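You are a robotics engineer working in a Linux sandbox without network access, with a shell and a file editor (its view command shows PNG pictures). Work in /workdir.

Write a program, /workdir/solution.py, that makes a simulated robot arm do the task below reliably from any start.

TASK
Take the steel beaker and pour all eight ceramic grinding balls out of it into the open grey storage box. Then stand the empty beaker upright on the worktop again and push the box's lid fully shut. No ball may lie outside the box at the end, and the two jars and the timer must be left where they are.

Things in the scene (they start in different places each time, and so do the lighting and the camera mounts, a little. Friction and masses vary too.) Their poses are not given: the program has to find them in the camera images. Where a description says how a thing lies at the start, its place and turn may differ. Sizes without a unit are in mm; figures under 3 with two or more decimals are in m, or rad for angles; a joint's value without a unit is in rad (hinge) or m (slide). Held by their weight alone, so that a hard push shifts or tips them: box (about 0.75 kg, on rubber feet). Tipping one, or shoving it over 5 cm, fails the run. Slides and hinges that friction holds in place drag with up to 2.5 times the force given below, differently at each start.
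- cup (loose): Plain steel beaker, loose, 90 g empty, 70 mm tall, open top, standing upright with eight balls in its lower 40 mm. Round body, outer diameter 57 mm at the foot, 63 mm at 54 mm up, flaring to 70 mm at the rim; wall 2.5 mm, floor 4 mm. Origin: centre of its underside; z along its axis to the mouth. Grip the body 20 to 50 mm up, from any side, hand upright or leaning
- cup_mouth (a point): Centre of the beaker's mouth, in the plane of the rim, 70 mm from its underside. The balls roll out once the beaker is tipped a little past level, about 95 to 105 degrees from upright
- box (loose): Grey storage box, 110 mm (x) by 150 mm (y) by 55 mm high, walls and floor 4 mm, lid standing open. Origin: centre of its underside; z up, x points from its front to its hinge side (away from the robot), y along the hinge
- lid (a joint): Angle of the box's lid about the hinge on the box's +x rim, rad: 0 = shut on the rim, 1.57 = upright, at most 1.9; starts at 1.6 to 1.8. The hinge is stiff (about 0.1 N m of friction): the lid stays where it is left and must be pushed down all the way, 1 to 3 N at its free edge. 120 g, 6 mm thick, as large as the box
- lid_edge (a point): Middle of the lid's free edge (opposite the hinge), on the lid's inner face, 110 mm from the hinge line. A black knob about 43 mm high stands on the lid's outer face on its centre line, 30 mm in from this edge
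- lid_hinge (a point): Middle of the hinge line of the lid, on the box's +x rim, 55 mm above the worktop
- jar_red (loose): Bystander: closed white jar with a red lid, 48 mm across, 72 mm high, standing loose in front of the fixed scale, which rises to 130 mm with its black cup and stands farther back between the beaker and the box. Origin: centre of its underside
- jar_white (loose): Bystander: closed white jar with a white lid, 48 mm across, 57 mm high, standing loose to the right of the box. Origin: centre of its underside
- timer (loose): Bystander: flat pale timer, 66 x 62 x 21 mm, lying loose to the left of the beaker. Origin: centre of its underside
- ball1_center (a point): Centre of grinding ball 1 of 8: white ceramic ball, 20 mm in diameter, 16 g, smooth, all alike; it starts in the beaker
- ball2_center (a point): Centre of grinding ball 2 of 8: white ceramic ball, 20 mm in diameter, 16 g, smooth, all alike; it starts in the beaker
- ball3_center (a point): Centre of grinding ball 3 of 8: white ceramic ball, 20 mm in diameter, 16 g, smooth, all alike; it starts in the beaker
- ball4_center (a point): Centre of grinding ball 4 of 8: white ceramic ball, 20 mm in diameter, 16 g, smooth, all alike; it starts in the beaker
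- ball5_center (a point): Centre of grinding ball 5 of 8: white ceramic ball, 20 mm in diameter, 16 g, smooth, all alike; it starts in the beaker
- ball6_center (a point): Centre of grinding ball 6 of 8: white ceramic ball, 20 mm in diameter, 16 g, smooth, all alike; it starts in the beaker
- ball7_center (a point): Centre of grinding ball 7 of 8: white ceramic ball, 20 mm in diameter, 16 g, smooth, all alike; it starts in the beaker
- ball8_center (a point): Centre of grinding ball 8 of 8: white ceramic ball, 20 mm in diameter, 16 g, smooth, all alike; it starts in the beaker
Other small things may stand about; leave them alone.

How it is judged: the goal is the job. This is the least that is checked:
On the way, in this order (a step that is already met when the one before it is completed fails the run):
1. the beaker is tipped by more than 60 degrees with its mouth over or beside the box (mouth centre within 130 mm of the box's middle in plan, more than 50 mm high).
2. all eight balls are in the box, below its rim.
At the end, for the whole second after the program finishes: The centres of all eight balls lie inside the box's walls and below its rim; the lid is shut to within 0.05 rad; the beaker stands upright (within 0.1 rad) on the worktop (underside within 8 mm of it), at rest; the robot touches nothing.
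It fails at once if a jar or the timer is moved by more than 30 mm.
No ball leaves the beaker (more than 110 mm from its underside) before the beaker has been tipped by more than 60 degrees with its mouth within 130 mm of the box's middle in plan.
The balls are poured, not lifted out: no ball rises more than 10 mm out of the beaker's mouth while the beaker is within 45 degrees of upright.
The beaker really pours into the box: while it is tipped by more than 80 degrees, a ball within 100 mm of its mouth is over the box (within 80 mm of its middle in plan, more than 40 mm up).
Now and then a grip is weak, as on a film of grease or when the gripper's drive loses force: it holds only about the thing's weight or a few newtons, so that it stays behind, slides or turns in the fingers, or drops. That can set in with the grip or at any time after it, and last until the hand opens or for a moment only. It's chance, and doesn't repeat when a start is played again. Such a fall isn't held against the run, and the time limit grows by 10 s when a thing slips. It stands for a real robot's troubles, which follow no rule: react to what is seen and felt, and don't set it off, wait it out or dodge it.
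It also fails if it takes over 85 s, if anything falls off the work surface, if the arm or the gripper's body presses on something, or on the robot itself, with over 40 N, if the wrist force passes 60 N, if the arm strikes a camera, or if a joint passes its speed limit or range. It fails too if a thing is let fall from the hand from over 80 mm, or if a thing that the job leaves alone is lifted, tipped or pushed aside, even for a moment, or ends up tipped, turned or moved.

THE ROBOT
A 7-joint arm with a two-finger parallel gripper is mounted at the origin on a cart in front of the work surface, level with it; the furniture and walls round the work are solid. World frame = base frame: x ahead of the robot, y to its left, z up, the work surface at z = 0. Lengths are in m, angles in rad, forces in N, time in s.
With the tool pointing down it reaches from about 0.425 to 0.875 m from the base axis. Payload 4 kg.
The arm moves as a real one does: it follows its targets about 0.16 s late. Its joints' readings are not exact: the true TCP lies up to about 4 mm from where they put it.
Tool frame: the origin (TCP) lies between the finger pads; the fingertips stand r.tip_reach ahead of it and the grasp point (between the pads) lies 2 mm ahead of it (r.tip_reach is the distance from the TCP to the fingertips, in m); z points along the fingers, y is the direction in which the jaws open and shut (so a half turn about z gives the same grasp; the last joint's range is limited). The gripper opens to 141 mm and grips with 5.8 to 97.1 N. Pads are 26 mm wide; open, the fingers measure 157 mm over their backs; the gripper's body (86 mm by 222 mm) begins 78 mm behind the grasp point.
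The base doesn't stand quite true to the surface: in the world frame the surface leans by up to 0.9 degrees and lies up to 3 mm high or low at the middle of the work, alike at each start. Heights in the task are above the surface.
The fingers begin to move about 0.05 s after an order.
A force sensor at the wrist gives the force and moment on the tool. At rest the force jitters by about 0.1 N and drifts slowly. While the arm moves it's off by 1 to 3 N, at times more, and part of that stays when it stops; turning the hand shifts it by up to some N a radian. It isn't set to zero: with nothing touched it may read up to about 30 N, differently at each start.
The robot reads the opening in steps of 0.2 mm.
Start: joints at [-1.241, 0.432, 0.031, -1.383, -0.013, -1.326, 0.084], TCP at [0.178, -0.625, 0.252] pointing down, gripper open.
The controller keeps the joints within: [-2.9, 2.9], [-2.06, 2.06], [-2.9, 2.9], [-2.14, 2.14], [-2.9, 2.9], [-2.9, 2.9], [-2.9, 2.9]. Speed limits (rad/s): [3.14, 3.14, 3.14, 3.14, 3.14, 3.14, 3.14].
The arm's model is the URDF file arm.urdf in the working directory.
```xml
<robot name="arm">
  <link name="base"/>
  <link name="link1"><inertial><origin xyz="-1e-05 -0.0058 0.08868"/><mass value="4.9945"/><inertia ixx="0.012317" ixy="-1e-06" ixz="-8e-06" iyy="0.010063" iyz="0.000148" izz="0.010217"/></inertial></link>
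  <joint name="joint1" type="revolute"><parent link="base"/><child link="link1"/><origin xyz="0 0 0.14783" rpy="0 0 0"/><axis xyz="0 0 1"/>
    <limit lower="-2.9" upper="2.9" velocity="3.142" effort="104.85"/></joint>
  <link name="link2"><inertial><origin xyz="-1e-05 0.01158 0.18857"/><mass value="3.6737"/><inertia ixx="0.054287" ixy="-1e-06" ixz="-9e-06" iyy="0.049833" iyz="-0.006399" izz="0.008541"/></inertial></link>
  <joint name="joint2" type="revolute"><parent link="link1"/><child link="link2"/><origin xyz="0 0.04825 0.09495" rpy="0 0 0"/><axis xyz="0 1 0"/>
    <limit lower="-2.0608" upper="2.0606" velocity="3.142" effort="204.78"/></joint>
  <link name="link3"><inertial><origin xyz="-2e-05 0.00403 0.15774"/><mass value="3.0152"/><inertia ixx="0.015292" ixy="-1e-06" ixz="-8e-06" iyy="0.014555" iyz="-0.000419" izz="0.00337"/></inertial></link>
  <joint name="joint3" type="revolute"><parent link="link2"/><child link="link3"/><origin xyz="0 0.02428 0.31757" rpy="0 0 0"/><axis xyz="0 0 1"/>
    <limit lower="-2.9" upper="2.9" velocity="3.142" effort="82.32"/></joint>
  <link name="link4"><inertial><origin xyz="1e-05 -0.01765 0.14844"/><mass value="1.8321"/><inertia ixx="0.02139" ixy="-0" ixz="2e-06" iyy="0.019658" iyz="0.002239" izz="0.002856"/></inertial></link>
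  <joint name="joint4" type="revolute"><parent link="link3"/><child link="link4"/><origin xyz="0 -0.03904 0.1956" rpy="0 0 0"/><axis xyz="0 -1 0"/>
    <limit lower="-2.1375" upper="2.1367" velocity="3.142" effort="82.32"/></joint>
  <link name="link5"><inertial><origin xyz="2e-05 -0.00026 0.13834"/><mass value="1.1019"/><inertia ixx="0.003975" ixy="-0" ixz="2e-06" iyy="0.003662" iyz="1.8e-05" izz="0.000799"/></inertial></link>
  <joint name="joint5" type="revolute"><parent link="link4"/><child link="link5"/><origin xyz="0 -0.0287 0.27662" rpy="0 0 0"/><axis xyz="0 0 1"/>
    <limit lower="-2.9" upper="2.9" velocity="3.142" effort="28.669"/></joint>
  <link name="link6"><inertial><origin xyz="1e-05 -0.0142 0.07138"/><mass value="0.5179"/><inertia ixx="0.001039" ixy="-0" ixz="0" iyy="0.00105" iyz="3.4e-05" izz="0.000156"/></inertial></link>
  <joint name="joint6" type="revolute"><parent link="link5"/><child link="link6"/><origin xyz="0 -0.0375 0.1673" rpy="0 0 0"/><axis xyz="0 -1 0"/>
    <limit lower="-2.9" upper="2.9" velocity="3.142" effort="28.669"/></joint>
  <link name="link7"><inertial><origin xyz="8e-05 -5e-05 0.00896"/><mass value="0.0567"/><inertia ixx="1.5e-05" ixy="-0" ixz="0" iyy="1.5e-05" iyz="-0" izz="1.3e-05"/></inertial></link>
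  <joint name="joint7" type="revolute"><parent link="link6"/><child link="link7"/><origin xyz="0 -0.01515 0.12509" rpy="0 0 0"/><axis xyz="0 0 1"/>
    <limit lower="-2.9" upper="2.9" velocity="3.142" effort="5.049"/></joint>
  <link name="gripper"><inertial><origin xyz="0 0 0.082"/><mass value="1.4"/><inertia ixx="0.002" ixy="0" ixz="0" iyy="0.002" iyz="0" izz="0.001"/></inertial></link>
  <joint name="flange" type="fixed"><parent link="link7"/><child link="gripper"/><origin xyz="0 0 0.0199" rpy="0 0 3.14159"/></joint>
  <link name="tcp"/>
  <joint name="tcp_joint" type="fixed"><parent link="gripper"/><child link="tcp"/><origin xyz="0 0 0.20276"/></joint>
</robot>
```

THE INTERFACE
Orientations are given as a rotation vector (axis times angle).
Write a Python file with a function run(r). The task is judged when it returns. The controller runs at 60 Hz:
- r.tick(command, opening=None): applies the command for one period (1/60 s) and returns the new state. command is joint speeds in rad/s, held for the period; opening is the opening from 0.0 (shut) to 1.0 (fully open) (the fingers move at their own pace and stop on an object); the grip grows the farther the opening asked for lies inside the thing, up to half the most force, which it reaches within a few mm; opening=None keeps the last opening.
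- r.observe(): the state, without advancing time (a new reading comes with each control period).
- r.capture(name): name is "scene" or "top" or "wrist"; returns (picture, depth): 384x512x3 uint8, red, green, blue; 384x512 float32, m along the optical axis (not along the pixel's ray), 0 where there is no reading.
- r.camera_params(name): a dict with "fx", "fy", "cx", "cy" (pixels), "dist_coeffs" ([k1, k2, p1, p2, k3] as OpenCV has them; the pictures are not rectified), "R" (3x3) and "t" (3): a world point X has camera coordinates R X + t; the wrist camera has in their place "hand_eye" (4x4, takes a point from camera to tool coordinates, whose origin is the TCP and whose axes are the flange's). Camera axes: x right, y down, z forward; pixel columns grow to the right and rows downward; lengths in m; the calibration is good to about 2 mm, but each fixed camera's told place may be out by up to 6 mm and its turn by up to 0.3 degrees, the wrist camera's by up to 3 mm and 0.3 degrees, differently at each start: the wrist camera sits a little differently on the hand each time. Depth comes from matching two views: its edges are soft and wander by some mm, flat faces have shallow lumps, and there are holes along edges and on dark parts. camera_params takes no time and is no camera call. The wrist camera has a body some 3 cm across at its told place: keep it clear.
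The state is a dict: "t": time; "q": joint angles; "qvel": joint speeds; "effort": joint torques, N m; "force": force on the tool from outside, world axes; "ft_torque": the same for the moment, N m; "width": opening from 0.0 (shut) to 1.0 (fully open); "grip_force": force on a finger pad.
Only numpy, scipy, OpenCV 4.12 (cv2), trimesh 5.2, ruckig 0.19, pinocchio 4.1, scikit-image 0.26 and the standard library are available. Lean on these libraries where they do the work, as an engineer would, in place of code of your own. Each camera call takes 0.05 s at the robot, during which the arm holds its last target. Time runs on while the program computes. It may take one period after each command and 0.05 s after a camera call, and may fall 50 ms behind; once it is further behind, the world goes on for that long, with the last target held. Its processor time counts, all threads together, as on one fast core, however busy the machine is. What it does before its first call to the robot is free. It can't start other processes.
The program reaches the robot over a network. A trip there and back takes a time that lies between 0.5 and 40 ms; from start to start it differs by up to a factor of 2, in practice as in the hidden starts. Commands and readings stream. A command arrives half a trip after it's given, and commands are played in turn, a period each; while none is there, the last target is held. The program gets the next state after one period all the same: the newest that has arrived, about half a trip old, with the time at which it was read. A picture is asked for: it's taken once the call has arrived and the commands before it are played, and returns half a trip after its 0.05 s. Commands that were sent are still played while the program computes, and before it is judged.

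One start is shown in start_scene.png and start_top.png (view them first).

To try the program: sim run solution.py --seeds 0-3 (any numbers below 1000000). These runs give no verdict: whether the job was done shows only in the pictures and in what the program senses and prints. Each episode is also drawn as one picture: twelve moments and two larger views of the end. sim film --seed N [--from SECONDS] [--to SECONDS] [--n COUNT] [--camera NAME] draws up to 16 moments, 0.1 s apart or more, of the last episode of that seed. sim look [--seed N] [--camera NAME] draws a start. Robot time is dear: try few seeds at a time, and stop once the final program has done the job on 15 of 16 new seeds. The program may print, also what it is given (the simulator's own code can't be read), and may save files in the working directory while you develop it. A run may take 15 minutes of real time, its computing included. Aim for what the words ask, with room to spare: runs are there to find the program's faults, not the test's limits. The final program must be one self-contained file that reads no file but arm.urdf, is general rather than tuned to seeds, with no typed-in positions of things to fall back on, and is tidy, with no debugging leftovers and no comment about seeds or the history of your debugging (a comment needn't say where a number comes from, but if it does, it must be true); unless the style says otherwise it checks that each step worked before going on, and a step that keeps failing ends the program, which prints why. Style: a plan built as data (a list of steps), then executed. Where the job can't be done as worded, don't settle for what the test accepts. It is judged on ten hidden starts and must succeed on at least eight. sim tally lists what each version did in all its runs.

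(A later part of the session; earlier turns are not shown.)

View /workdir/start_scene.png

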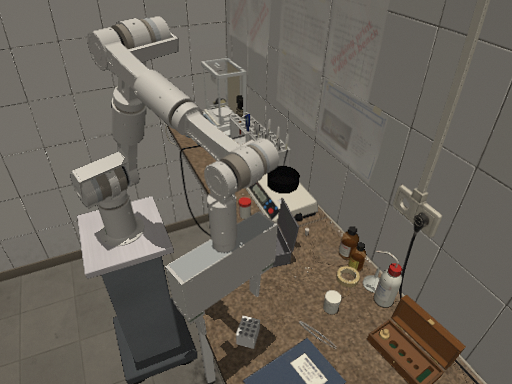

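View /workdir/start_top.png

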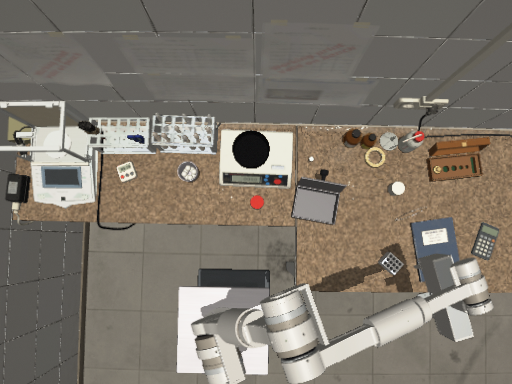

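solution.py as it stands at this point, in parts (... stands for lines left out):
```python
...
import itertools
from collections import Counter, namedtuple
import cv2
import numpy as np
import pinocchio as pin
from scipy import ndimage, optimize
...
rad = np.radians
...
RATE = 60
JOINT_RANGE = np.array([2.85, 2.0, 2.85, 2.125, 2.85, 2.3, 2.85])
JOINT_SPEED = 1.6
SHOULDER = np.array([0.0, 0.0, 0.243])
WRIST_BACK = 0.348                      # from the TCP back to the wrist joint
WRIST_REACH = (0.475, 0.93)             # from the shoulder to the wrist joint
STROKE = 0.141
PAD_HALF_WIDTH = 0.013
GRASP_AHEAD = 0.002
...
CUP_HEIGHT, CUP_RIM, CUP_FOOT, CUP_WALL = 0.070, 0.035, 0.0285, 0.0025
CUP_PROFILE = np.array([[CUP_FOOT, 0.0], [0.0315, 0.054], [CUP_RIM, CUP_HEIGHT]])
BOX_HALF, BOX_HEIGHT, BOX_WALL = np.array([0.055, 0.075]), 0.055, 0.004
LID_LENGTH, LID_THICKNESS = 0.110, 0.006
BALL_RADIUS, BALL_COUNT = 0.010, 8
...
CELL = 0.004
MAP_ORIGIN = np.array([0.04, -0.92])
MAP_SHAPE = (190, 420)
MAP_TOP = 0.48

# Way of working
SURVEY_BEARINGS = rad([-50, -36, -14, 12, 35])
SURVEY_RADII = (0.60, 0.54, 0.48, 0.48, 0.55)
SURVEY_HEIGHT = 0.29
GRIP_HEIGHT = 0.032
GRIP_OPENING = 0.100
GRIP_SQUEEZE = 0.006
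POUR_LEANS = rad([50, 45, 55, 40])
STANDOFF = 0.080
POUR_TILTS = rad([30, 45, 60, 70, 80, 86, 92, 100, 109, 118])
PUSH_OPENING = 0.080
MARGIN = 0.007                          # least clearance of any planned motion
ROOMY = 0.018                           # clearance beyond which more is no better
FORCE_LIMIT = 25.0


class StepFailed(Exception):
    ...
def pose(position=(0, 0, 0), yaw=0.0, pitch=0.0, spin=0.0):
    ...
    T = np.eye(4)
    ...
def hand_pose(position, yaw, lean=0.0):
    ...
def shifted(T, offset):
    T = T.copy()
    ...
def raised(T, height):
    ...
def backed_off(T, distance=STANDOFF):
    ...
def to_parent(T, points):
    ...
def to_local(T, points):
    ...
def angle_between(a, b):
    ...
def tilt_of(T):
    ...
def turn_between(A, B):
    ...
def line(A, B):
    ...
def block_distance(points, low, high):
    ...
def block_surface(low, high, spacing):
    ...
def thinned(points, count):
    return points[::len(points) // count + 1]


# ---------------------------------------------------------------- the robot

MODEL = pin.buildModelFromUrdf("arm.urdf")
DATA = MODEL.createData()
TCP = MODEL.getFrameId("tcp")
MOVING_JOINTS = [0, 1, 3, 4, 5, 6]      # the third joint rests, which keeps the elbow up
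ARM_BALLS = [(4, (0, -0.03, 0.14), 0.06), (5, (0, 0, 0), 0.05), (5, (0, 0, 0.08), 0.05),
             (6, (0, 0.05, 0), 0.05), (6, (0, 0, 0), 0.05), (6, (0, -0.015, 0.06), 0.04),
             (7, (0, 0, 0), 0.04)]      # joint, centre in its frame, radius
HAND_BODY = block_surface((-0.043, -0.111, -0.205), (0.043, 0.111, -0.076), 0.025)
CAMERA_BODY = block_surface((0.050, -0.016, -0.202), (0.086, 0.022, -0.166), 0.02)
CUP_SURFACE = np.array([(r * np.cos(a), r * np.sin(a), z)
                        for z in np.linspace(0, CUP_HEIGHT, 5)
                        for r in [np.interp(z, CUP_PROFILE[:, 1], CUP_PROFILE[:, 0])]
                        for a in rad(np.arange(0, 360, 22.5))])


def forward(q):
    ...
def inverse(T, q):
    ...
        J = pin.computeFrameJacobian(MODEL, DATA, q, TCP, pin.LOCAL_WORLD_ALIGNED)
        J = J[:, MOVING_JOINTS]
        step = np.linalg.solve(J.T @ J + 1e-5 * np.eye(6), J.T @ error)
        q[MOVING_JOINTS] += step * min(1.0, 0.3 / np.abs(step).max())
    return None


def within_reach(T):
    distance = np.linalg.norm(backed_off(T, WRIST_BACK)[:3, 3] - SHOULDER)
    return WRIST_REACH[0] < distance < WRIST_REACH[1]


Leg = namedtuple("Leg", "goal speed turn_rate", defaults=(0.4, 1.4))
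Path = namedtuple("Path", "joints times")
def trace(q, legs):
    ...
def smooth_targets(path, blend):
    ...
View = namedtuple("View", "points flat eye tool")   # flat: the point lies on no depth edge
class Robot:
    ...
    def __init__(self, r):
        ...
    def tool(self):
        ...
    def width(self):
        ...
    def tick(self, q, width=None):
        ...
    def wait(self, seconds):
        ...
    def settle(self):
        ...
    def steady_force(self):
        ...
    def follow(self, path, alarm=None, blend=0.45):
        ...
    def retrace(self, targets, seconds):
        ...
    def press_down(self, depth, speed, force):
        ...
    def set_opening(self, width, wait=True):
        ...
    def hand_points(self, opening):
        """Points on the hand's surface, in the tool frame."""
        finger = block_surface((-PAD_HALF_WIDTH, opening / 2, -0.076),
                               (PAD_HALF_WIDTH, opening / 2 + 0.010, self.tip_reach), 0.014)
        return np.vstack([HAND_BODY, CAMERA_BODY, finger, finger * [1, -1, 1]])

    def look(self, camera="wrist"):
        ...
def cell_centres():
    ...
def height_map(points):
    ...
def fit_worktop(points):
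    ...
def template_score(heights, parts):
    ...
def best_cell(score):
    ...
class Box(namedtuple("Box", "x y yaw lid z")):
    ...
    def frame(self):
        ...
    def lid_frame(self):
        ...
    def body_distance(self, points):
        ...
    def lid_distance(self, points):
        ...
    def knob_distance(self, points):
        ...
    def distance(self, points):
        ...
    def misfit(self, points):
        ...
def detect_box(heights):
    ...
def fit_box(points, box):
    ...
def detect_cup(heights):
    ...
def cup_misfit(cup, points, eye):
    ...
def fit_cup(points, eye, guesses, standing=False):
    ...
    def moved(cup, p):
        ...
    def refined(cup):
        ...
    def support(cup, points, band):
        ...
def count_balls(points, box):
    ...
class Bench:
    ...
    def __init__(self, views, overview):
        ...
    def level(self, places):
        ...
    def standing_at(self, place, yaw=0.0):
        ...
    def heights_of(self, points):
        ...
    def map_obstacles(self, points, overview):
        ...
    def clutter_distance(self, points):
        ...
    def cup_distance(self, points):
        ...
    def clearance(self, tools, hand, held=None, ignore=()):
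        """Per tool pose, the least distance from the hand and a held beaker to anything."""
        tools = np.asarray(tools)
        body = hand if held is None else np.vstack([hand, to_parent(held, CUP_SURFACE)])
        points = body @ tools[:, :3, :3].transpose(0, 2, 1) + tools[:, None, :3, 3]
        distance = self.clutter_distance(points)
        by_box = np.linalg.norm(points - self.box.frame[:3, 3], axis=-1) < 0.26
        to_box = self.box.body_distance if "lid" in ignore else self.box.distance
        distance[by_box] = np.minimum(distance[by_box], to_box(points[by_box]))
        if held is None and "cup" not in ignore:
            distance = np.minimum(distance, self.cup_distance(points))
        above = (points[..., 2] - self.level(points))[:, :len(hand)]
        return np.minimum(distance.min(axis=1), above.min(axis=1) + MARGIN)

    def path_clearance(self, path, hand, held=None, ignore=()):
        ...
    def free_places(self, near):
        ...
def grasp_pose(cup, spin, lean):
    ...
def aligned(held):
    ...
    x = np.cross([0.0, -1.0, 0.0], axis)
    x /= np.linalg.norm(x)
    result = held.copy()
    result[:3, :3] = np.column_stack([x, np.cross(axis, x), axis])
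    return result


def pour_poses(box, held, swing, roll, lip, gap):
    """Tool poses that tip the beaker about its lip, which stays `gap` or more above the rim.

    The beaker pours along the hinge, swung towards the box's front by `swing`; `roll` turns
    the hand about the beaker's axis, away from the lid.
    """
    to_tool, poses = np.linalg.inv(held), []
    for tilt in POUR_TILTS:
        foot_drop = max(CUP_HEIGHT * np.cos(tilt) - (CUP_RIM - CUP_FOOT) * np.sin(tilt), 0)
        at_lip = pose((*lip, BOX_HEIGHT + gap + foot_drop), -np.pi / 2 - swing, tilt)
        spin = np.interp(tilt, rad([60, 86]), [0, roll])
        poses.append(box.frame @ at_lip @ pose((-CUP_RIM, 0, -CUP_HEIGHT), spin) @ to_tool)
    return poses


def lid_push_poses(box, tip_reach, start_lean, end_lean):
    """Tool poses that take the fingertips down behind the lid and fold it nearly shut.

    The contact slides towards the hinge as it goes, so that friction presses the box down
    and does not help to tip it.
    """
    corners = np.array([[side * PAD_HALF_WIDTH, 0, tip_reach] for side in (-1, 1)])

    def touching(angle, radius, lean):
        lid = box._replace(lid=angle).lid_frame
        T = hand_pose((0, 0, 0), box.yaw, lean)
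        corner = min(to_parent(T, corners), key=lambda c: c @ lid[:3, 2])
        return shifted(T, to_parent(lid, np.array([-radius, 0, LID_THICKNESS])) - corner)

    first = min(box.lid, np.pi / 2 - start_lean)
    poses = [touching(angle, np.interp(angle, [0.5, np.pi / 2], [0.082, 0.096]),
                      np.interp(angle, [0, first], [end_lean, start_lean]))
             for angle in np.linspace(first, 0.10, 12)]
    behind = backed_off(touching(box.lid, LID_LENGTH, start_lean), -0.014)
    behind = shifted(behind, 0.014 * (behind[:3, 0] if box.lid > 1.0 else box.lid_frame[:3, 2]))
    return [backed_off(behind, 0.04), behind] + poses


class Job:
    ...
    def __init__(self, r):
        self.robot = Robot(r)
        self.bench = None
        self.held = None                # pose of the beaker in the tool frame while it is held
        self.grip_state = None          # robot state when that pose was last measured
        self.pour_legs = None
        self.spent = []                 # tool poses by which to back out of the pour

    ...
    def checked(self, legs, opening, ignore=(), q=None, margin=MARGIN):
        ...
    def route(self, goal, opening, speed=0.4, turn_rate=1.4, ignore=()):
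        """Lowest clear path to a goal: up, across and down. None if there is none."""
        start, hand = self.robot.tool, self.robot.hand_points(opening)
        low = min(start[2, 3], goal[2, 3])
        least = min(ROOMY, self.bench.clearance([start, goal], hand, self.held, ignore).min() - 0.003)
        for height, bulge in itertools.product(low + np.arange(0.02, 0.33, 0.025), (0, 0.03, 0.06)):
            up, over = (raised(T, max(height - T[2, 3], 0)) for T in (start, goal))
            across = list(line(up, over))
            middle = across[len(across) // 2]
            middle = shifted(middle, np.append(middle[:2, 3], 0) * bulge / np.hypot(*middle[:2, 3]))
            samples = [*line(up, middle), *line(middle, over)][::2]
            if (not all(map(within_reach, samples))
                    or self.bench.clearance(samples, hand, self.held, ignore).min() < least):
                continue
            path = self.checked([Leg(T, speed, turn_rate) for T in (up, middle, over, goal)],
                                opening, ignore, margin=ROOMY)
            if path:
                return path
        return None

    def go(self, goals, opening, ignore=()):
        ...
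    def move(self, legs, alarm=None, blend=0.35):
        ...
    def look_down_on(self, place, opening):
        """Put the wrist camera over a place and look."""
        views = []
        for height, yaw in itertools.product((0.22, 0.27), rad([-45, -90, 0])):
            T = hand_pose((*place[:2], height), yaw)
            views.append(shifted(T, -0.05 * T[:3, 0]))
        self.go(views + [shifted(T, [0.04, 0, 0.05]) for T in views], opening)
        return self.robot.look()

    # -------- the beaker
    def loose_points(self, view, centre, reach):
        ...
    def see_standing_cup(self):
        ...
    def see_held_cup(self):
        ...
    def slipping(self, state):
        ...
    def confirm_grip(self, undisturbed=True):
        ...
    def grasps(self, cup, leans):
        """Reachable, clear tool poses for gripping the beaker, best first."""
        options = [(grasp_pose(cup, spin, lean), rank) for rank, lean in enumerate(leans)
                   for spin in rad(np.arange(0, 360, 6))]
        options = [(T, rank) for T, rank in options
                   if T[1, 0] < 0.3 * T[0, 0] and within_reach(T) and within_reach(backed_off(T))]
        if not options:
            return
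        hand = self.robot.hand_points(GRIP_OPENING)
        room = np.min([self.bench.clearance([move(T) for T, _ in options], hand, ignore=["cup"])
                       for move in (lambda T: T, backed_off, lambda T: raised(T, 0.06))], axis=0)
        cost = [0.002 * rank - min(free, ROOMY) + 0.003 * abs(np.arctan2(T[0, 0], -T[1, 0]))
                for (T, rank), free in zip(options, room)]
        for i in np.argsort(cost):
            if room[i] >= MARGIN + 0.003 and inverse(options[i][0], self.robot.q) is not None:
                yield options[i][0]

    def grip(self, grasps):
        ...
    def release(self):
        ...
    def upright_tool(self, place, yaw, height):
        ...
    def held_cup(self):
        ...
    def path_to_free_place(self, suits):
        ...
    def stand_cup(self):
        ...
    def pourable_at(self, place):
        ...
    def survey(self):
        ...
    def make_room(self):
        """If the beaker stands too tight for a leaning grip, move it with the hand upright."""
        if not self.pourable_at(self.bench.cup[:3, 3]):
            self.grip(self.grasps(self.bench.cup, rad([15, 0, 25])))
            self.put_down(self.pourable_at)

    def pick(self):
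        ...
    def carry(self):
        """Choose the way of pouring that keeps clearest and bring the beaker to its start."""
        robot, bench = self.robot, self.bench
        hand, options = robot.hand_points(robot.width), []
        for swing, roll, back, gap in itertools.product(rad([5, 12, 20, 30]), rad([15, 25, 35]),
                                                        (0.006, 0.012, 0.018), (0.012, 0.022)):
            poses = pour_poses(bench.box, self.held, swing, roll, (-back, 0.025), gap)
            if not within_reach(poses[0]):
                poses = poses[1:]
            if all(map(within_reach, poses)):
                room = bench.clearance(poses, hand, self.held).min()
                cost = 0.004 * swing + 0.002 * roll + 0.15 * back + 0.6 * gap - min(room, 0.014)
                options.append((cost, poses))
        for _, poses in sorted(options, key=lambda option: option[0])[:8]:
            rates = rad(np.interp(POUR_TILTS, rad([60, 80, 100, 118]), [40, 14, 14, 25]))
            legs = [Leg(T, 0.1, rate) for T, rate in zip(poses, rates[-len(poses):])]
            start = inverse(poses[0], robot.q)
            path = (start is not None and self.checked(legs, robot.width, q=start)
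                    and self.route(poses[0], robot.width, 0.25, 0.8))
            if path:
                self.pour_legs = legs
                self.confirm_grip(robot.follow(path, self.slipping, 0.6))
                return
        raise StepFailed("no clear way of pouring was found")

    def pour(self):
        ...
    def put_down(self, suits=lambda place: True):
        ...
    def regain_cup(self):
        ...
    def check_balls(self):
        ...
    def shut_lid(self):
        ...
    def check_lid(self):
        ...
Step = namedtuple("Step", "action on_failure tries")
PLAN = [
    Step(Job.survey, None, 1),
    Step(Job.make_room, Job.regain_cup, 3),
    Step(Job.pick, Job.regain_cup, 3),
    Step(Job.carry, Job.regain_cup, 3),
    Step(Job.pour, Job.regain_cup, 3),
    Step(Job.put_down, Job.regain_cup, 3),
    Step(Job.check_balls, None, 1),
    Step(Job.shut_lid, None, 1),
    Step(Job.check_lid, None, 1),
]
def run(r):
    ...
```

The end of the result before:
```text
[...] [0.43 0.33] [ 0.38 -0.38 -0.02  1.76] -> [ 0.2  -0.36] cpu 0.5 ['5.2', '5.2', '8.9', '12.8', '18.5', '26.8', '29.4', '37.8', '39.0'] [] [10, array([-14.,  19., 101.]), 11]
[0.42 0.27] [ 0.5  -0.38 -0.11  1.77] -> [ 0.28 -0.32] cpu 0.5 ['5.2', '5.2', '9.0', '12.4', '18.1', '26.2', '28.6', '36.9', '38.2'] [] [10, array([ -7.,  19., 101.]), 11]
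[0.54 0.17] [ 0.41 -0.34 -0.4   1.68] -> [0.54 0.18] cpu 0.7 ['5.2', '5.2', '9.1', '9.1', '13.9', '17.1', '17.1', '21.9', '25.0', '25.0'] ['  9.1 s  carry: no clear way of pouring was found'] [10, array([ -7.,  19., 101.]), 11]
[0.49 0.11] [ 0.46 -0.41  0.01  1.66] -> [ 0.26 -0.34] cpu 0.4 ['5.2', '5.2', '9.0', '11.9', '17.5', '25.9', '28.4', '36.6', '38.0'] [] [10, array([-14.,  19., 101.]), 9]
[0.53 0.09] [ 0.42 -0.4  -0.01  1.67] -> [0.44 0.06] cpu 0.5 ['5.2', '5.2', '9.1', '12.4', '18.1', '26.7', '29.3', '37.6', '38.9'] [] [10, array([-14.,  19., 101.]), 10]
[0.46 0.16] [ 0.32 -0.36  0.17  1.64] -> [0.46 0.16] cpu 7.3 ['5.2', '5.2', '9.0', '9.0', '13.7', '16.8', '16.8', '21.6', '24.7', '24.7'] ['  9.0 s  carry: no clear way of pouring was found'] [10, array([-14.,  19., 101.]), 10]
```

```bash
cd /workdir; export OPENBLAS_NUM_THREADS=1; python - <<'E'
s=open('solution.py').read()
a=s.index("def pour_poses("); b=s.index("def lid_push_poses")
s=s[:a]+'''def pour_pose(box, held, lip, swing, tilt, roll):
    """Tool pose that holds the beaker tipped about its lip, with its foot no lower than `lip`.

    The beaker pours along the hinge, swung towards the box's front by `swing`; `roll` turns
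    the hand about the beaker's axis, away from the lid.
    """
    foot_drop = max(CUP_HEIGHT * np.cos(tilt) - (CUP_RIM - CUP_FOOT) * np.sin(tilt), 0)
    at_lip = raised(pose(lip, -np.pi / 2 - swing, tilt), foot_drop)
    return box.frame @ at_lip @ pose((-CUP_RIM, 0, -CUP_HEIGHT), roll) @ np.linalg.inv(held)


def pour_plans(bench, held, hand):
    """Ways of pouring, each a list of legs, best first: low, central and clear of the lid."""
    plans = []
    for swing, back, gap in itertools.product(rad([5, 15, 25]), (0.008, 0.016), (0.012, 0.022)):
        lip, legs, least, roll = (-back, 0.025, BOX_HEIGHT + gap), [], 0.013, rad(28)
        for tilt, rate in POUR_TILTS[::-1]:
            rolls = roll + rad([0, -7, 7, -14, -21])
            tools = [pour_pose(bench.box, held, lip, swing, tilt, each) for each in rolls]
            room = np.where([within_reach(T, 0.004) for T in tools],
                            np.minimum(bench.clearance(tools, hand, held), 0.013), -1.0)
            best = np.argmax(room - 0.001 * np.abs(rolls - (roll if tilt > rad(80) else 0)))
            if room[best] < MARGIN:
                break
            legs.insert(0, Leg(tools[best], 0.1, rate))
            least, roll = min(least, room[best]), rolls[best]
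        if len(legs) >= len(POUR_TILTS) - 1:
            cost = 0.004 * swing + 0.25 * back + 0.4 * gap - least - 0.001 * len(legs)
            plans.append((cost, legs))
    return [legs for _, legs in sorted(plans, key=lambda plan: plan[0])]


'''+s[b:]
s=s.replace("POUR_TILTS = rad([30, 45, 60, 70, 80, 86, 92, 100, 109, 118])","POUR_TILTS = rad([(30, 45), (45, 45), (60, 45), (70, 30), (78, 18), (85, 14), (92, 14), (100, 14),\n                  (109, 20), (118, 25)])   # tilt of the beaker, and turn rate on the way to it")
s=s.replace("def within_reach(T):","def within_reach(T, spare=0.0):").replace("WRIST_REACH[0] < distance < WRIST_REACH[1]","WRIST_REACH[0] + spare < distance < WRIST_REACH[1] - spare")
a=s.index("        hand, options = robot.hand_points(robot.width), []"); b=s.index("            if path:\n                self.pour_legs")
s=s[:a]+'''        for legs in pour_plans(bench, self.held, robot.hand_points(robot.width)):
            start = inverse(legs[0].goal, robot.q)
            path = (start is not None and self.checked(legs, robot.width, q=start)
                    and self.route(legs[0].goal, robot.width, 0.25, 0.8))
'''+s[b:]
open('solution.py','w').write(s)
E
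sed -i '/^pp=/d' t2.py; sed '/^rng=/,$d' t2.py > t3.py; cat >> t3.py <<'E'
j=J(Fake()); j.bench=BB=copy.copy(B); BB.cup=B.standing_at(np.array([.535,.09])); BB.map_obstacles(pts,top); survey(j)
hand=j.robot.hand_points(.1)
for le in (0,15,25,35,45):
  for sp in range(-70,21,15):
    T=S.grasp_pose(BB.cup,np.radians(sp),np.radians(le)); q=S.inverse(T,j.robot.q)
    P=S.to_parent(T,hand); print(le,sp,S.within_reach(T),S.within_reach(S.backed_off(T)),BB.clearance([T,S.backed_off(T),S.raised(T,.06)],hand,ignore=['cup']),P[BB.clutter_distance(P).argmin()])
hand=j.robot.hand_points(.063)
for bx in [(.39,-.31,-.07,1.6),(.38,-.33,-.47,1.73),(.41,-.34,-.4,1.68),(.32,-.36,.17,1.64),(.29,-.41,-.4,1.6),(.37,-.37,-.12,1.6),(.45,-.42,-.2,1.6)]:
  BB.box=S.Box(*bx,0); 
  for le in (35,40,45,50,55):
    held=S.aligned(np.linalg.inv(S.grasp_pose(np.eye(4),0,np.radians(le)))); t=time.time()
    P=S.pour_plans(BB,held,hand); print(bx,le,len(P),round(time.time()-t,2),P and ((BB.clearance([l.goal for l in P[0]],hand,held)*1000).round(),(1000*S.to_local(BB.box.frame,S.to_parent(P[0][-3].goal@held,np.array([0,0,.07])))).round()))
E
python t3.py
```

```text
0 -70 True True [0.     0.0167 0.006 ] [0.6246 0.1684 0.1306]
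0 -55 True True [0.     0.0182 0.0102] [0.6259 0.1537 0.1306]
0 -40 True True [0.     0.0172 0.0087] [0.6234 0.1285 0.1306]
0 -25 True True [0.0028 0.0255 0.0192] [0.6209 0.1724 0.1306]
0 -10 True True [0.0069 0.0326 0.018 ] [0.5246 0.0309 0.0448]
0 5 True True [0.0051 0.0319 0.017 ] [0.5273 0.0291 0.0448]
0 20 True True [0.0092 0.0315 0.0164] [0.5433 0.0292 0.0576]
15 -70 True True [0.     0.019  0.0069] [0.6253 0.1664 0.1008]
15 -55 True True [0.     0.0314 0.0114] [0.6263 0.1532 0.112 ]
15 -40 True True [0.0013 0.0361 0.0267] [0.6227 0.1613 0.1175]
15 -25 True True [0.005  0.0527 0.0266] [0.5238 0.029  0.0228]
15 -10 True True [0.0064 0.043  0.019 ] [0.5276 0.0304 0.0195]
15 5 False True [0.0048 0.0347 0.0177] [0.5242 0.0288 0.0409]
15 20 False True [0.007  0.0297 0.0154] [0.5373 0.027  0.0534]
25 -70 True True [0.     0.0198 0.0061] [0.6249 0.1675 0.1212]
25 -55 True True [0.     0.032  0.0223] [0.6242 0.1562 0.1394]
25 -40 False True [0.0097 0.0522 0.0315] [0.5093 0.0332 0.0257]
25 -25 False False [0.0045 0.0591 0.0281] [0.5249 0.0285 0.0257]
25 -10 False False [0.0065 0.0482 0.0203] [0.5296 0.03   0.0202]
25 5 False False [0.0047 0.0385 0.0168] [0.5227 0.0287 0.038 ]
25 20 False False [0.0054 0.0301 0.0155] [0.5339 0.0257 0.0496]
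35 -70 True True [0.     0.0202 0.0032] [0.624  0.17   0.0949]
35 -55 True True [0.0035 0.0435 0.024 ] [0.6205 0.1615 0.1196]
35 -40 False False [0.0092 0.0721 0.033 ] [0.5099 0.0328 0.0287]
35 -25 False False [0.0042 0.0645 0.03  ] [0.5255 0.0282 0.0287]
35 -10 False False [0.0068 0.052  0.0223] [0.5314 0.0297 0.0212]
35 5 False False [0.0046 0.0407 0.0153] [0.5218 0.0286 0.0348]
35 20 False False [0.0036 0.0296 0.0159] [0.5312 0.0248 0.0454]
45 -70 True True [0.     0.0229 0.0054] [0.6256 0.1655 0.1014]
45 -55 True True [0.0087 0.0537 0.0258] [0.6117 0.1739 0.1166]
45 -40 False False [0.0092 0.0772 0.0329] [0.51   0.0327 0.0318]
45 -25 False False [0.0042 0.0671 0.0308] [0.5257 0.0282 0.0318]
45 -10 False False [0.007  0.0536 0.0214] [0.524  0.031  0.0317]
45 5 False False [0.0046 0.04   0.0146] [0.5214 0.0286 0.0316]
45 20 False False [0.0013 0.0267 0.0163] [0.5292 0.024  0.0407]
(0.39, -0.31, -0.07, 1.6) 35 2 0.07 (array([17., 16., 14., 16., 17., 15., 18., 22., 13., 20.]), array([-18.,  19., 111.]))
(0.39, -0.31, -0.07, 1.6) 40 4 0.09 (array([ 8.,  9.,  9.,  8.,  9.,  9., 10., 12., 12., 12.]), array([-10.,  19., 101.]))
(0.39, -0.31, -0.07, 1.6) 45 6 0.1 (array([ 8.,  9.,  9.,  9.,  8.,  9., 10., 13., 13., 12.]), array([-10.,  19., 101.]))
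(0.39, -0.31, -0.07, 1.6) 50 4 0.09 (array([12., 13., 13., 17., 15.,  9., 12., 13., 12., 11.]), array([-17.,  19., 101.]))
(0.39, -0.31, -0.07, 1.6) 55 7 0.1 (array([12., 13., 18., 14., 11., 12., 12., 13., 13., 12.]), array([-17.,  19., 101.]))
(0.38, -0.33, -0.47, 1.73) 35 1 0.04 (array([22., 22., 17., 14., 15., 13., 20., 22., 18.,  9.]), array([-17.,  19., 111.]))
(0.38, -0.33, -0.47, 1.73) 40 1 0.05 (array([22., 22., 13., 17., 15., 10., 14., 17., 19.,  7.]), array([ -9.,  19., 111.]))
(0.38, -0.33, -0.47, 1.73) 45 0 0.03 []
(0.38, -0.33, -0.47, 1.73) 50 0 0.02 []
(0.38, -0.33, -0.47, 1.73) 55 0 0.02 []
(0.41, -0.34, -0.4, 1.68) 35 0 0.04 []
(0.41, -0.34, -0.4, 1.68) 40 2 0.06 (array([12., 13., 19., 17., 12.,  9., 10., 12., 12.,  9.]), array([-17.,  19., 101.]))
(0.41, -0.34, -0.4, 1.68) 45 3 0.07 (array([22., 22., 18., 23., 23., 19., 20., 23., 17., 15.]), array([-17.,  19., 111.]))
(0.41, -0.34, -0.4, 1.68) 50 4 0.08 (array([12., 13., 14., 17., 15., 10., 12.,  9., 12., 11.]), array([ -9.,  19., 101.]))
(0.41, -0.34, -0.4, 1.68) 55 4 0.07 (array([22., 22., 23., 16., 21., 21., 19., 22., 14., 18.]), array([ -9.,  19., 111.]))
(0.32, -0.36, 0.17, 1.64) 35 3 0.08 (array([15., 18., 15., 19., 13., 15., 20., 16., 17., 14.]), array([-18.,  19., 111.]))
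(0.32, -0.36, 0.17, 1.64) 40 6 0.11 (array([10., 10., 11., 11.,  9., 10., 12., 13., 12.]), array([-10.,  19., 101.]))
(0.32, -0.36, 0.17, 1.64) 45 7 0.12 (array([ 9., 10., 11., 12.,  9., 10., 13., 13., 12.]), array([-10.,  19., 101.]))
(0.32, -0.36, 0.17, 1.64) 50 10 0.15 (array([11., 18., 17., 15., 12., 12., 13., 13., 12.]), array([-17.,  19., 101.]))
(0.32, -0.36, 0.17, 1.64) 55 5 0.12 (array([15., 21., 17., 19., 16., 20., 22., 23., 14.]), array([ -9.,  19., 111.]))
(0.29, -0.41, -0.4, 1.6) 35 2 0.08 (array([17., 16., 14., 16., 17., 15., 18., 22., 13., 20.]), array([-18.,  19., 111.]))
(0.29, -0.41, -0.4, 1.6) 40 4 0.09 (array([ 8.,  9.,  9.,  8.,  9.,  9., 10., 12., 12., 12.]), array([-10.,  19., 101.]))
(0.29, -0.41, -0.4, 1.6) 45 6 0.1 (array([ 8.,  9.,  9.,  9.,  8.,  7.,  9., 13., 13., 12.]), array([-10.,  19., 101.]))
(0.29, -0.41, -0.4, 1.6) 50 4 0.07 (array([12., 13., 13., 17., 15.,  9., 12., 13., 12., 11.]), array([-17.,  19., 101.]))
(0.29, -0.41, -0.4, 1.6) 55 6 0.09 (array([12., 13., 18., 14., 11., 12., 12., 13., 13., 12.]), array([-17.,  19., 101.]))
(0.37, -0.37, -0.12, 1.6) 35 3 0.09 (array([17., 16., 14., 16., 17., 15., 18., 22., 13., 20.]), array([-18.,  19., 111.]))
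(0.37, -0.37, -0.12, 1.6) 40 5 0.1 (array([ 8.,  9.,  8.,  9.,  9.,  9., 10., 12., 12., 12.]), array([-10.,  19., 101.]))
(0.37, -0.37, -0.12, 1.6) 45 7 0.09 (array([ 8.,  9.,  9.,  9., 10.,  9., 10., 13., 13., 12.]), array([-10.,  19., 101.]))
(0.37, -0.37, -0.12, 1.6) 50 8 0.09 (array([12., 12., 16., 17., 15., 10., 12., 13., 13., 12.]), array([-18.,  19., 101.]))
(0.37, -0.37, -0.12, 1.6) 55 9 0.1 (array([12., 13., 18., 14., 15., 12., 12., 13., 13., 12.]), array([-17.,  19., 101.]))
(0.45, -0.42, -0.2, 1.6) 35 4 0.07 (array([17., 16., 14., 16., 17., 15., 18., 22., 13., 20.]), array([-18.,  19., 111.]))
(0.45, -0.42, -0.2, 1.6) 40 6 0.08 (array([ 9.,  9.,  8.,  9.,  9.,  9., 10., 12., 12., 12.]), array([-10.,  19., 101.]))
(0.45, -0.42, -0.2, 1.6) 45 8 0.09 (array([ 9.,  9.,  9.,  9., 10.,  9., 10., 13., 13., 12.]), array([-10.,  19., 101.]))
(0.45, -0.42, -0.2, 1.6) 50 8 0.09 (array([12., 13., 16., 17., 15., 10., 12., 13., 13., 12.]), array([-18.,  19., 101.]))
(0.45, -0.42, -0.2, 1.6) 55 9 0.11 (array([12., 13., 18., 14., 15., 12., 12., 13., 13., 12.]), array([-17.,  19., 101.]))
```

```bash
cd /workdir; export OPENBLAS_NUM_THREADS=1; python - <<'E'
s=open('solution.py').read()
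s=s.replace("GRIP_OPENING = 0.100","GRIP_OPENING = 0.090")
s=s.replace('''    for swing, back, gap in itertools.product(rad([5, 15, 25]), (0.008, 0.016), (0.012, 0.022)):
        lip, legs, least, roll = (-back, 0.025, BOX_HEIGHT + gap), [], 0.013, rad(28)
''','''    for swing, back, side, gap in itertools.product(rad([-4, 6, 16]), (0.009, 0.016), (0.025, 0.0),
                                                    (0.012, 0.020, 0.032)):
        lip, legs, least, roll = (-back, side, BOX_HEIGHT + gap), [], 0.013, rad(28)
''')
s=s.replace("cost = 0.004 * swing + 0.25 * back + 0.4 * gap - least - 0.001 * len(legs)","cost = (0.004 * swing + 0.25 * back - 0.08 * side + 0.4 * gap\n                    - least - 0.001 * len(legs))")
s=s.replace('''HAND_BODY = block_surface((-0.043, -0.111, -0.205), (0.043, 0.111, -0.076), 0.025)
''','''HAND_BLOCK = (-0.043, -0.111, -0.205), (0.043, 0.111, -0.076)
HAND_BODY = block_surface(*HAND_BLOCK, 0.03)
LID_OUTLINE = block_surface((-LID_LENGTH, -BOX_HALF[1], 0), (0, BOX_HALF[1], 0), 0.015)
''')
s=s.replace('''        return np.minimum(distance.min(axis=1), above.min(axis=1) + MARGIN)
''','''        least = np.minimum(distance.min(axis=1), above.min(axis=1) + MARGIN)
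        if "lid" not in ignore:
            lid = to_parent(self.box.lid_frame, LID_OUTLINE) - tools[:, None, :3, 3]
            least = np.minimum(least, block_distance(lid @ tools[:, :3, :3], *HAND_BLOCK).min(axis=1))
        return least
''')
s=s.replace("opening / 2 + 0.010, self.tip_reach), 0.014)","opening / 2 + 0.009, self.tip_reach), 0.016)")
s=s.replace("if room[i] >= MARGIN + 0.003 and","if room[i] >= MARGIN + 0.001 and")
s=s.replace("rad([15, 0, 25])","rad([25, 12, 0])")
open('solution.py','w').write(s)
E
sed -i 's/^hand=j.robot.hand_points(.1)/hand=j.robot.hand_points(.09)/; s/for bx in \[/for bx in [(.405,-.304,-.38,1.6),(.405,-.304,-.45,1.75),/; s/for le in (0,15,25,35,45)/for le in ()/; s/(35,40,45,50,55)/(40,45,50,55)/' t3.py; python t3.py; python t2.py 1 60 | grep -v '\[\] \['
```

```text
(0.405, -0.304, -0.38, 1.6) 40 6 0.13 (array([19., 19., 19., 14., 17., 17., 19., 17., 15., 17.]), array([-10.,  -6., 121.]))
(0.405, -0.304, -0.38, 1.6) 45 7 0.14 (array([20., 20., 16., 18., 15., 14., 16., 20., 14., 11.]), array([-16.,  -6., 109.]))
(0.405, -0.304, -0.38, 1.6) 50 10 0.18 (array([12., 12., 12., 12., 12.,  9., 11., 12., 12.,  9.]), array([ -9.,  -6., 101.]))
(0.405, -0.304, -0.38, 1.6) 55 14 0.23 (array([20., 20., 20., 13., 17., 14., 19., 21., 13., 14.]), array([ -9.,  -6., 109.]))
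(0.405, -0.304, -0.45, 1.75) 40 7 0.14 (array([20., 20., 20., 15., 13., 14., 16., 20., 14., 12.]), array([ -9.,  -6., 109.]))
(0.405, -0.304, -0.45, 1.75) 45 11 0.16 (array([20., 20., 17., 20., 20., 17., 19., 20., 20., 15.]), array([ -9.,  -6., 109.]))
(0.405, -0.304, -0.45, 1.75) 50 12 0.17 (array([20., 20., 20., 18., 16., 15., 20., 21., 16., 18.]), array([ -9.,  -6., 109.]))
(0.405, -0.304, -0.45, 1.75) 55 13 0.17 (array([12., 12., 12., 12., 12., 12., 11., 12., 13., 12.]), array([ -9.,  -6., 101.]))
(0.39, -0.31, -0.07, 1.6) 40 17 0.19 (array([16., 16., 16., 14., 18., 14., 19., 20., 19., 18.]), array([-18.,  19., 109.]))
(0.39, -0.31, -0.07, 1.6) 45 23 0.24 (array([19., 18., 15., 17., 14., 14., 19., 14., 15., 16.]), array([-10.,  -6., 109.]))
(0.39, -0.31, -0.07, 1.6) 50 29 0.29 (array([20., 20., 20., 15., 23., 17., 19., 21., 17., 14.]), array([-17.,  19., 109.]))
(0.39, -0.31, -0.07, 1.6) 55 30 0.3 (array([12., 13., 17., 13., 12., 11., 12., 13., 13., 12.]), array([-17.,  19., 101.]))
(0.38, -0.33, -0.47, 1.73) 40 10 0.16 (array([20., 20., 19., 14., 20., 14., 16., 20., 13., 12.]), array([ -9.,  -6., 109.]))
(0.38, -0.33, -0.47, 1.73) 45 12 0.17 (array([20., 20., 16., 20., 19., 14., 16., 20., 20., 14.]), array([ -9.,  -6., 109.]))
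(0.38, -0.33, -0.47, 1.73) 50 14 0.2 (array([20., 20., 20., 17., 15., 17., 20., 21., 14., 17.]), array([ -9.,  -6., 109.]))
(0.38, -0.33, -0.47, 1.73) 55 18 0.23 (array([12., 12., 12., 12., 12., 12., 12., 12., 13., 12.]), array([ -9.,  -6., 101.]))
(0.41, -0.34, -0.4, 1.68) 40 17 0.24 (array([20., 20., 19., 13., 20., 14., 16., 20., 16., 18.]), array([-10.,  -6., 109.]))
(0.41, -0.34, -0.4, 1.68) 45 22 0.33 (array([20., 20., 16., 21., 20., 17., 17., 21., 17., 17.]), array([-17.,  19., 109.]))
(0.41, -0.34, -0.4, 1.68) 50 24 0.33 (array([20., 20., 21., 16., 14., 14., 20., 15., 19., 15.]), array([-10.,  19., 109.]))
(0.41, -0.34, -0.4, 1.68) 55 26 0.35 (array([12., 12., 12., 12., 12., 12., 12., 12., 13., 12.]), array([-10.,  -6., 101.]))
(0.32, -0.36, 0.17, 1.64) 40 20 0.29 (array([15., 20., 18., 19., 19., 14., 16., 20., 14., 17.]), array([-10.,  -6., 109.]))
(0.32, -0.36, 0.17, 1.64) 45 28 0.31 (array([10., 12., 13., 13.,  9., 11., 13., 13., 12.]), array([-11.,  19., 101.]))
(0.32, -0.36, 0.17, 1.64) 50 32 0.29 (array([12., 18., 17., 15.,  9., 12., 13., 12., 11.]), array([-10.,  19., 101.]))
(0.32, -0.36, 0.17, 1.64) 55 24 0.28 (array([11., 17., 14., 15., 11., 12., 13., 13., 12.]), array([-10.,  19., 101.]))
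(0.29, -0.41, -0.4, 1.6) 40 16 0.19 (array([16., 16., 16., 14., 13., 15., 19., 20., 19., 18.]), array([-18.,  19., 109.]))
(0.29, -0.41, -0.4, 1.6) 45 23 0.23 (array([19., 18., 15., 17., 14., 14., 19., 14., 15., 16.]), array([-10.,  -6., 109.]))
(0.29, -0.41, -0.4, 1.6) 50 27 0.29 (array([12., 12., 12., 12., 12.,  9., 11., 12., 12.,  9.]), array([ -9.,  -6., 101.]))
(0.29, -0.41, -0.4, 1.6) 55 29 0.36 (array([12., 13., 17., 13., 12., 11., 12., 13., 13., 12.]), array([-17.,  19., 101.]))
(0.37, -0.37, -0.12, 1.6) 40 17 0.27 (array([16., 16., 16., 14., 18., 14., 19., 20., 19., 18.]), array([-18.,  19., 109.]))
(0.37, -0.37, -0.12, 1.6) 45 25 0.32 (array([ 9.,  9., 10., 10., 11.,  9., 11., 13., 13., 12.]), array([-11.,  19., 101.]))
(0.37, -0.37, -0.12, 1.6) 50 31 0.43 (array([ 9.,  9., 10., 10., 11.,  9., 12., 13., 13., 12.]), array([-11.,  19., 101.]))
(0.37, -0.37, -0.12, 1.6) 55 32 0.5 (array([12., 13., 17., 14., 15., 10., 12., 13., 13., 11.]), array([-10.,  19., 101.]))
(0.45, -0.42, -0.2, 1.6) 40 17 0.33 (array([16., 16., 16., 14., 18., 14., 19., 20., 19., 18.]), array([-18.,  19., 109.]))
(0.45, -0.42, -0.2, 1.6) 45 25 0.39 (array([10., 10., 10., 10., 11.,  9., 11., 13., 13., 12.]), array([-11.,  19., 101.]))
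(0.45, -0.42, -0.2, 1.6) 50 31 0.33 (array([10., 10., 10., 10., 11.,  9., 12., 13., 13., 12.]), array([-11.,  19., 101.]))
(0.45, -0.42, -0.2, 1.6) 55 32 0.29 (array([12., 13., 17., 14., 15., 10., 12., 13., 13., 11.]), array([-10.,  19., 101.]))
[0.47 0.09] [ 0.29 -0.39 -0.05  1.77] -> [ 0.42 -0.32] cpu 6.3 ['5.2', '5.2', '9.0', '12.3', '17.8', '26.9', '26.9'] [' 26.9 s  check_balls: no clear path was found'] [9, array([-10.,  19., 101.]), 11]
[0.54 0.07] [ 0.33 -0.46 -0.26  1.61] -> [0.54 0.07] cpu 0.1 ['5.2', '5.2', '6.5', '7.7'] ['  5.2 s  make_room: no clear path was found'] [10, array([ -9.,  -6., 121.]), 15]
```

```bash
cd /workdir; python - <<'E'
s=open('solution.py').read()
a=s.index("        views = []\n        for height, yaw"); b=s.index("        return self.robot.look()\n\n    # -------- the beaker")
s=s[:a]+'''        views = [hand_pose((*place[:2], height), yaw)
                 for height in (0.22, 0.28, 0.34) for yaw in rad([-45, -90])]
        views = [shifted(T, -0.03 * T[:3, 0]) for T in views]
        self.go([T for T in views if within_reach(T, 0.02)], opening)
'''+s[b:]
s=s.replace("(0, 0.03, 0.06)","(0, 0.04, 0.08)")
open('solution.py','w').write(s)
E
cat solution.py harness.py > dev.py; sim run dev.py --seeds 3-4
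```

```text
seed 3: ran (14.55 s, 1.24 s of it while the program computed)
  peaks (forces smoothed over 0.04 s; joint_speed as a share of its limit): {'wrist_N': 5.13, 'joint_speed': 0.41}
  printed:
           fit_box (array([ 4.8130e-01, -4.3480e-01, -7.8800e-02,  1.6349e+00,  8.0000e-04]), np.float64(0.87))
      8.0 s  survey: done
      8.0 s  make_room: done
           fit_cup (array([0.4274, 0.1513, 0.001 ]), np.float64(0.0), 5110, 6767)
           fit_cup (array([0.4278, 0.1514, 0.0057]), np.float64(0.5), 5648, 6767)
           fit_cup (array([0.4262, 0.1519, 0.0052]), np.float64(0.8), 7539, 10106)
           held 12.3 (np.float64(4.4), np.float64(0.8)) 60.9 48.4
           fit_cup (array([0.4261, 0.1489, 0.0052]), np.float64(2.3), 8946, 11115)
           held 12.8 (np.float64(3.5), np.float64(1.6)) 60.0 48.5
     12.8 s  pick: the beaker slipped (4 mm, 2 degrees)
           fit_cup (array([0.4263, 0.1491, 0.0057]), np.float64(2.6), 8991, 11238)
           held 13.0 (np.float64(0.5), np.float64(0.3)) 60.0 48.5
    Traceback (most recent call last):
      File "/workdir/dev.py", line 1025, in run
        step.action(job)
        ~~~~~~~~~~~^^^^^
      File "/workdir/dev.py", line 926, in pick
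        self.grip(self.grasps(self.bench.cup, POUR_LEANS))
        ~~~~~~~~~^^^^^^^^^^^^^^^^^^^^^^^^^^^^^^^^^^^^^^^^^
      File "/workdir/dev.py", line 854, in grip
        self.confirm_grip(self.move([Leg(raised(robot.tool, 0.02), 0.08)], self.slipping))
        ~~~~~~~~~~~~~~~~~^^^^^^^^^^^^^^^^^^^^^^^^^^^^^^^^^^^^^^^^^^^^^^^^^^^^^^^^^^^^^^^^^
      File "/workdir/dev.py", line 821, in confirm_grip
        raise StepFailed(f"the beaker slipped ({1000 * change[0]:.0f} mm, "
    program.StepFailed: the beaker slipped (4 mm, 2 degrees)
    
    During handling of the above exception, another exception occurred:
    
    Traceback (most recent call last):
      File "/workdir/dev.py", line 1062, in run
        try: _run(R)
             ~~~~^^^
      File "/workdir/dev.py", line 1033, in run
        step.on_failure(job)
        ~~~~~~~~~~~~~~~^^^^^
      File "/workdir/dev.py", line 965, in regain_cup
        self.put_down(self.pourable_at)
        ~~~~~~~~~~~~~^^^^^^^^^^^^^^^^^^
      File "/workdir/dev.py", line 956, in put_down
        self.robot.follow(self.path_to_free_place(suits))
                          ~~~~~~~~~~~~~~~~~~~~~~~^^^^^^^
      File "/workdir/dev.py", line 894, in path_to_free_place
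        raise StepFailed("there is no free place for the beaker")
    program.StepFailed: there is no free place for the beaker
    
    log 0
seed 4: ran (27.51 s, 1.65 s of it while the program computed)
  peaks (forces smoothed over 0.04 s; joint_speed as a share of its limit): {'wrist_N': 5.18, 'joint_speed': 0.53}
  printed:
           fit_box (array([ 0.4569, -0.3882, -0.3535,  1.7323, -0.0041]), np.float64(0.9))
      7.7 s  survey: done
      7.7 s  make_room: done
           fit_cup (array([ 0.4199,  0.2686, -0.0039]), np.float64(0.0), 4397, 6891)
           fit_cup (array([0.4196, 0.268 , 0.0016]), np.float64(0.7), 5717, 6891)
           fit_cup (array([0.4188, 0.2686, 0.0022]), np.float64(0.4), 7652, 10078)
           held 11.9 (np.float64(6.6), np.float64(0.4)) 59.4 48.3
           fit_cup (array([0.4179, 0.2669, 0.0214]), np.float64(0.7), 7652, 10072)
           held 12.9 (np.float64(0.3), np.float64(0.6)) 59.4 48.3
     12.9 s  pick: done
           fit_cup (array([ 0.4869, -0.3034,  0.0786]), np.float64(30.2), 7499, 10257)
           held 17.0 (np.float64(0.2), np.float64(0.4)) 59.4 48.3
     17.0 s  carry: done
           fit_cup (array([ 0.4772, -0.3206,  0.1259]), np.float64(117.9), 10879, 11043)
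           held 22.8 (np.float64(0.5), np.float64(0.7)) 59.2 48.4
     22.8 s  pour: done
           fit_cup (array([ 0.4843, -0.3045,  0.0764]), np.float64(30.4), 10727, 10887)
           held 25.6 (np.float64(0.4), np.float64(0.2)) 59.2 48.4
     25.6 s  put_down: there is no free place for the beaker
           fit_cup (array([ 0.4853, -0.3033,  0.0765]), np.float64(30.3), 10842, 11020)
           held 25.9 (np.float64(0.0), np.float64(0.1)) 59.2 48.4
    Traceback (most recent call last):
      File "/workdir/dev.py", line 1025, in run
        step.action(job)
        ~~~~~~~~~~~^^^^^
      File "/workdir/dev.py", line 956, in put_down
        self.robot.follow(self.path_to_free_place(suits))
                          ~~~~~~~~~~~~~~~~~~~~~~~^^^^^^^
      File "/workdir/dev.py", line 894, in path_to_free_place
        raise StepFailed("there is no free place for the beaker")
    program.StepFailed: there is no free place for the beaker
    
    During handling of the above exception, another exception occurred:
    
    Traceback (most recent call last):
      File "/workdir/dev.py", line 1062, in run
        try: _run(R)
             ~~~~^^^
      File "/workdir/dev.py", line 1033, in run
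        step.on_failure(job)
        ~~~~~~~~~~~~~~~^^^^^
      File "/workdir/dev.py", line 965, in regain_cup
        self.put_down(self.pourable_at)
        ~~~~~~~~~~~~~^^^^^^^^^^^^^^^^^^
      File "/workdir/dev.py", line 956, in put_down
        self.robot.follow(self.path_to_free_place(suits))
                          ~~~~~~~~~~~~~~~~~~~~~~~^^^^^^^
      File "/workdir/dev.py", line 894, in path_to_free_place
        raise StepFailed("there is no free place for the beaker")
    program.StepFailed: there is no free place for the beaker
    
    log 1
seed 3 drawn, picture: /workdir/pics/film_8_3.png
seed 4 drawn, picture: /workdir/pics/film_8_4.png
2 run
```

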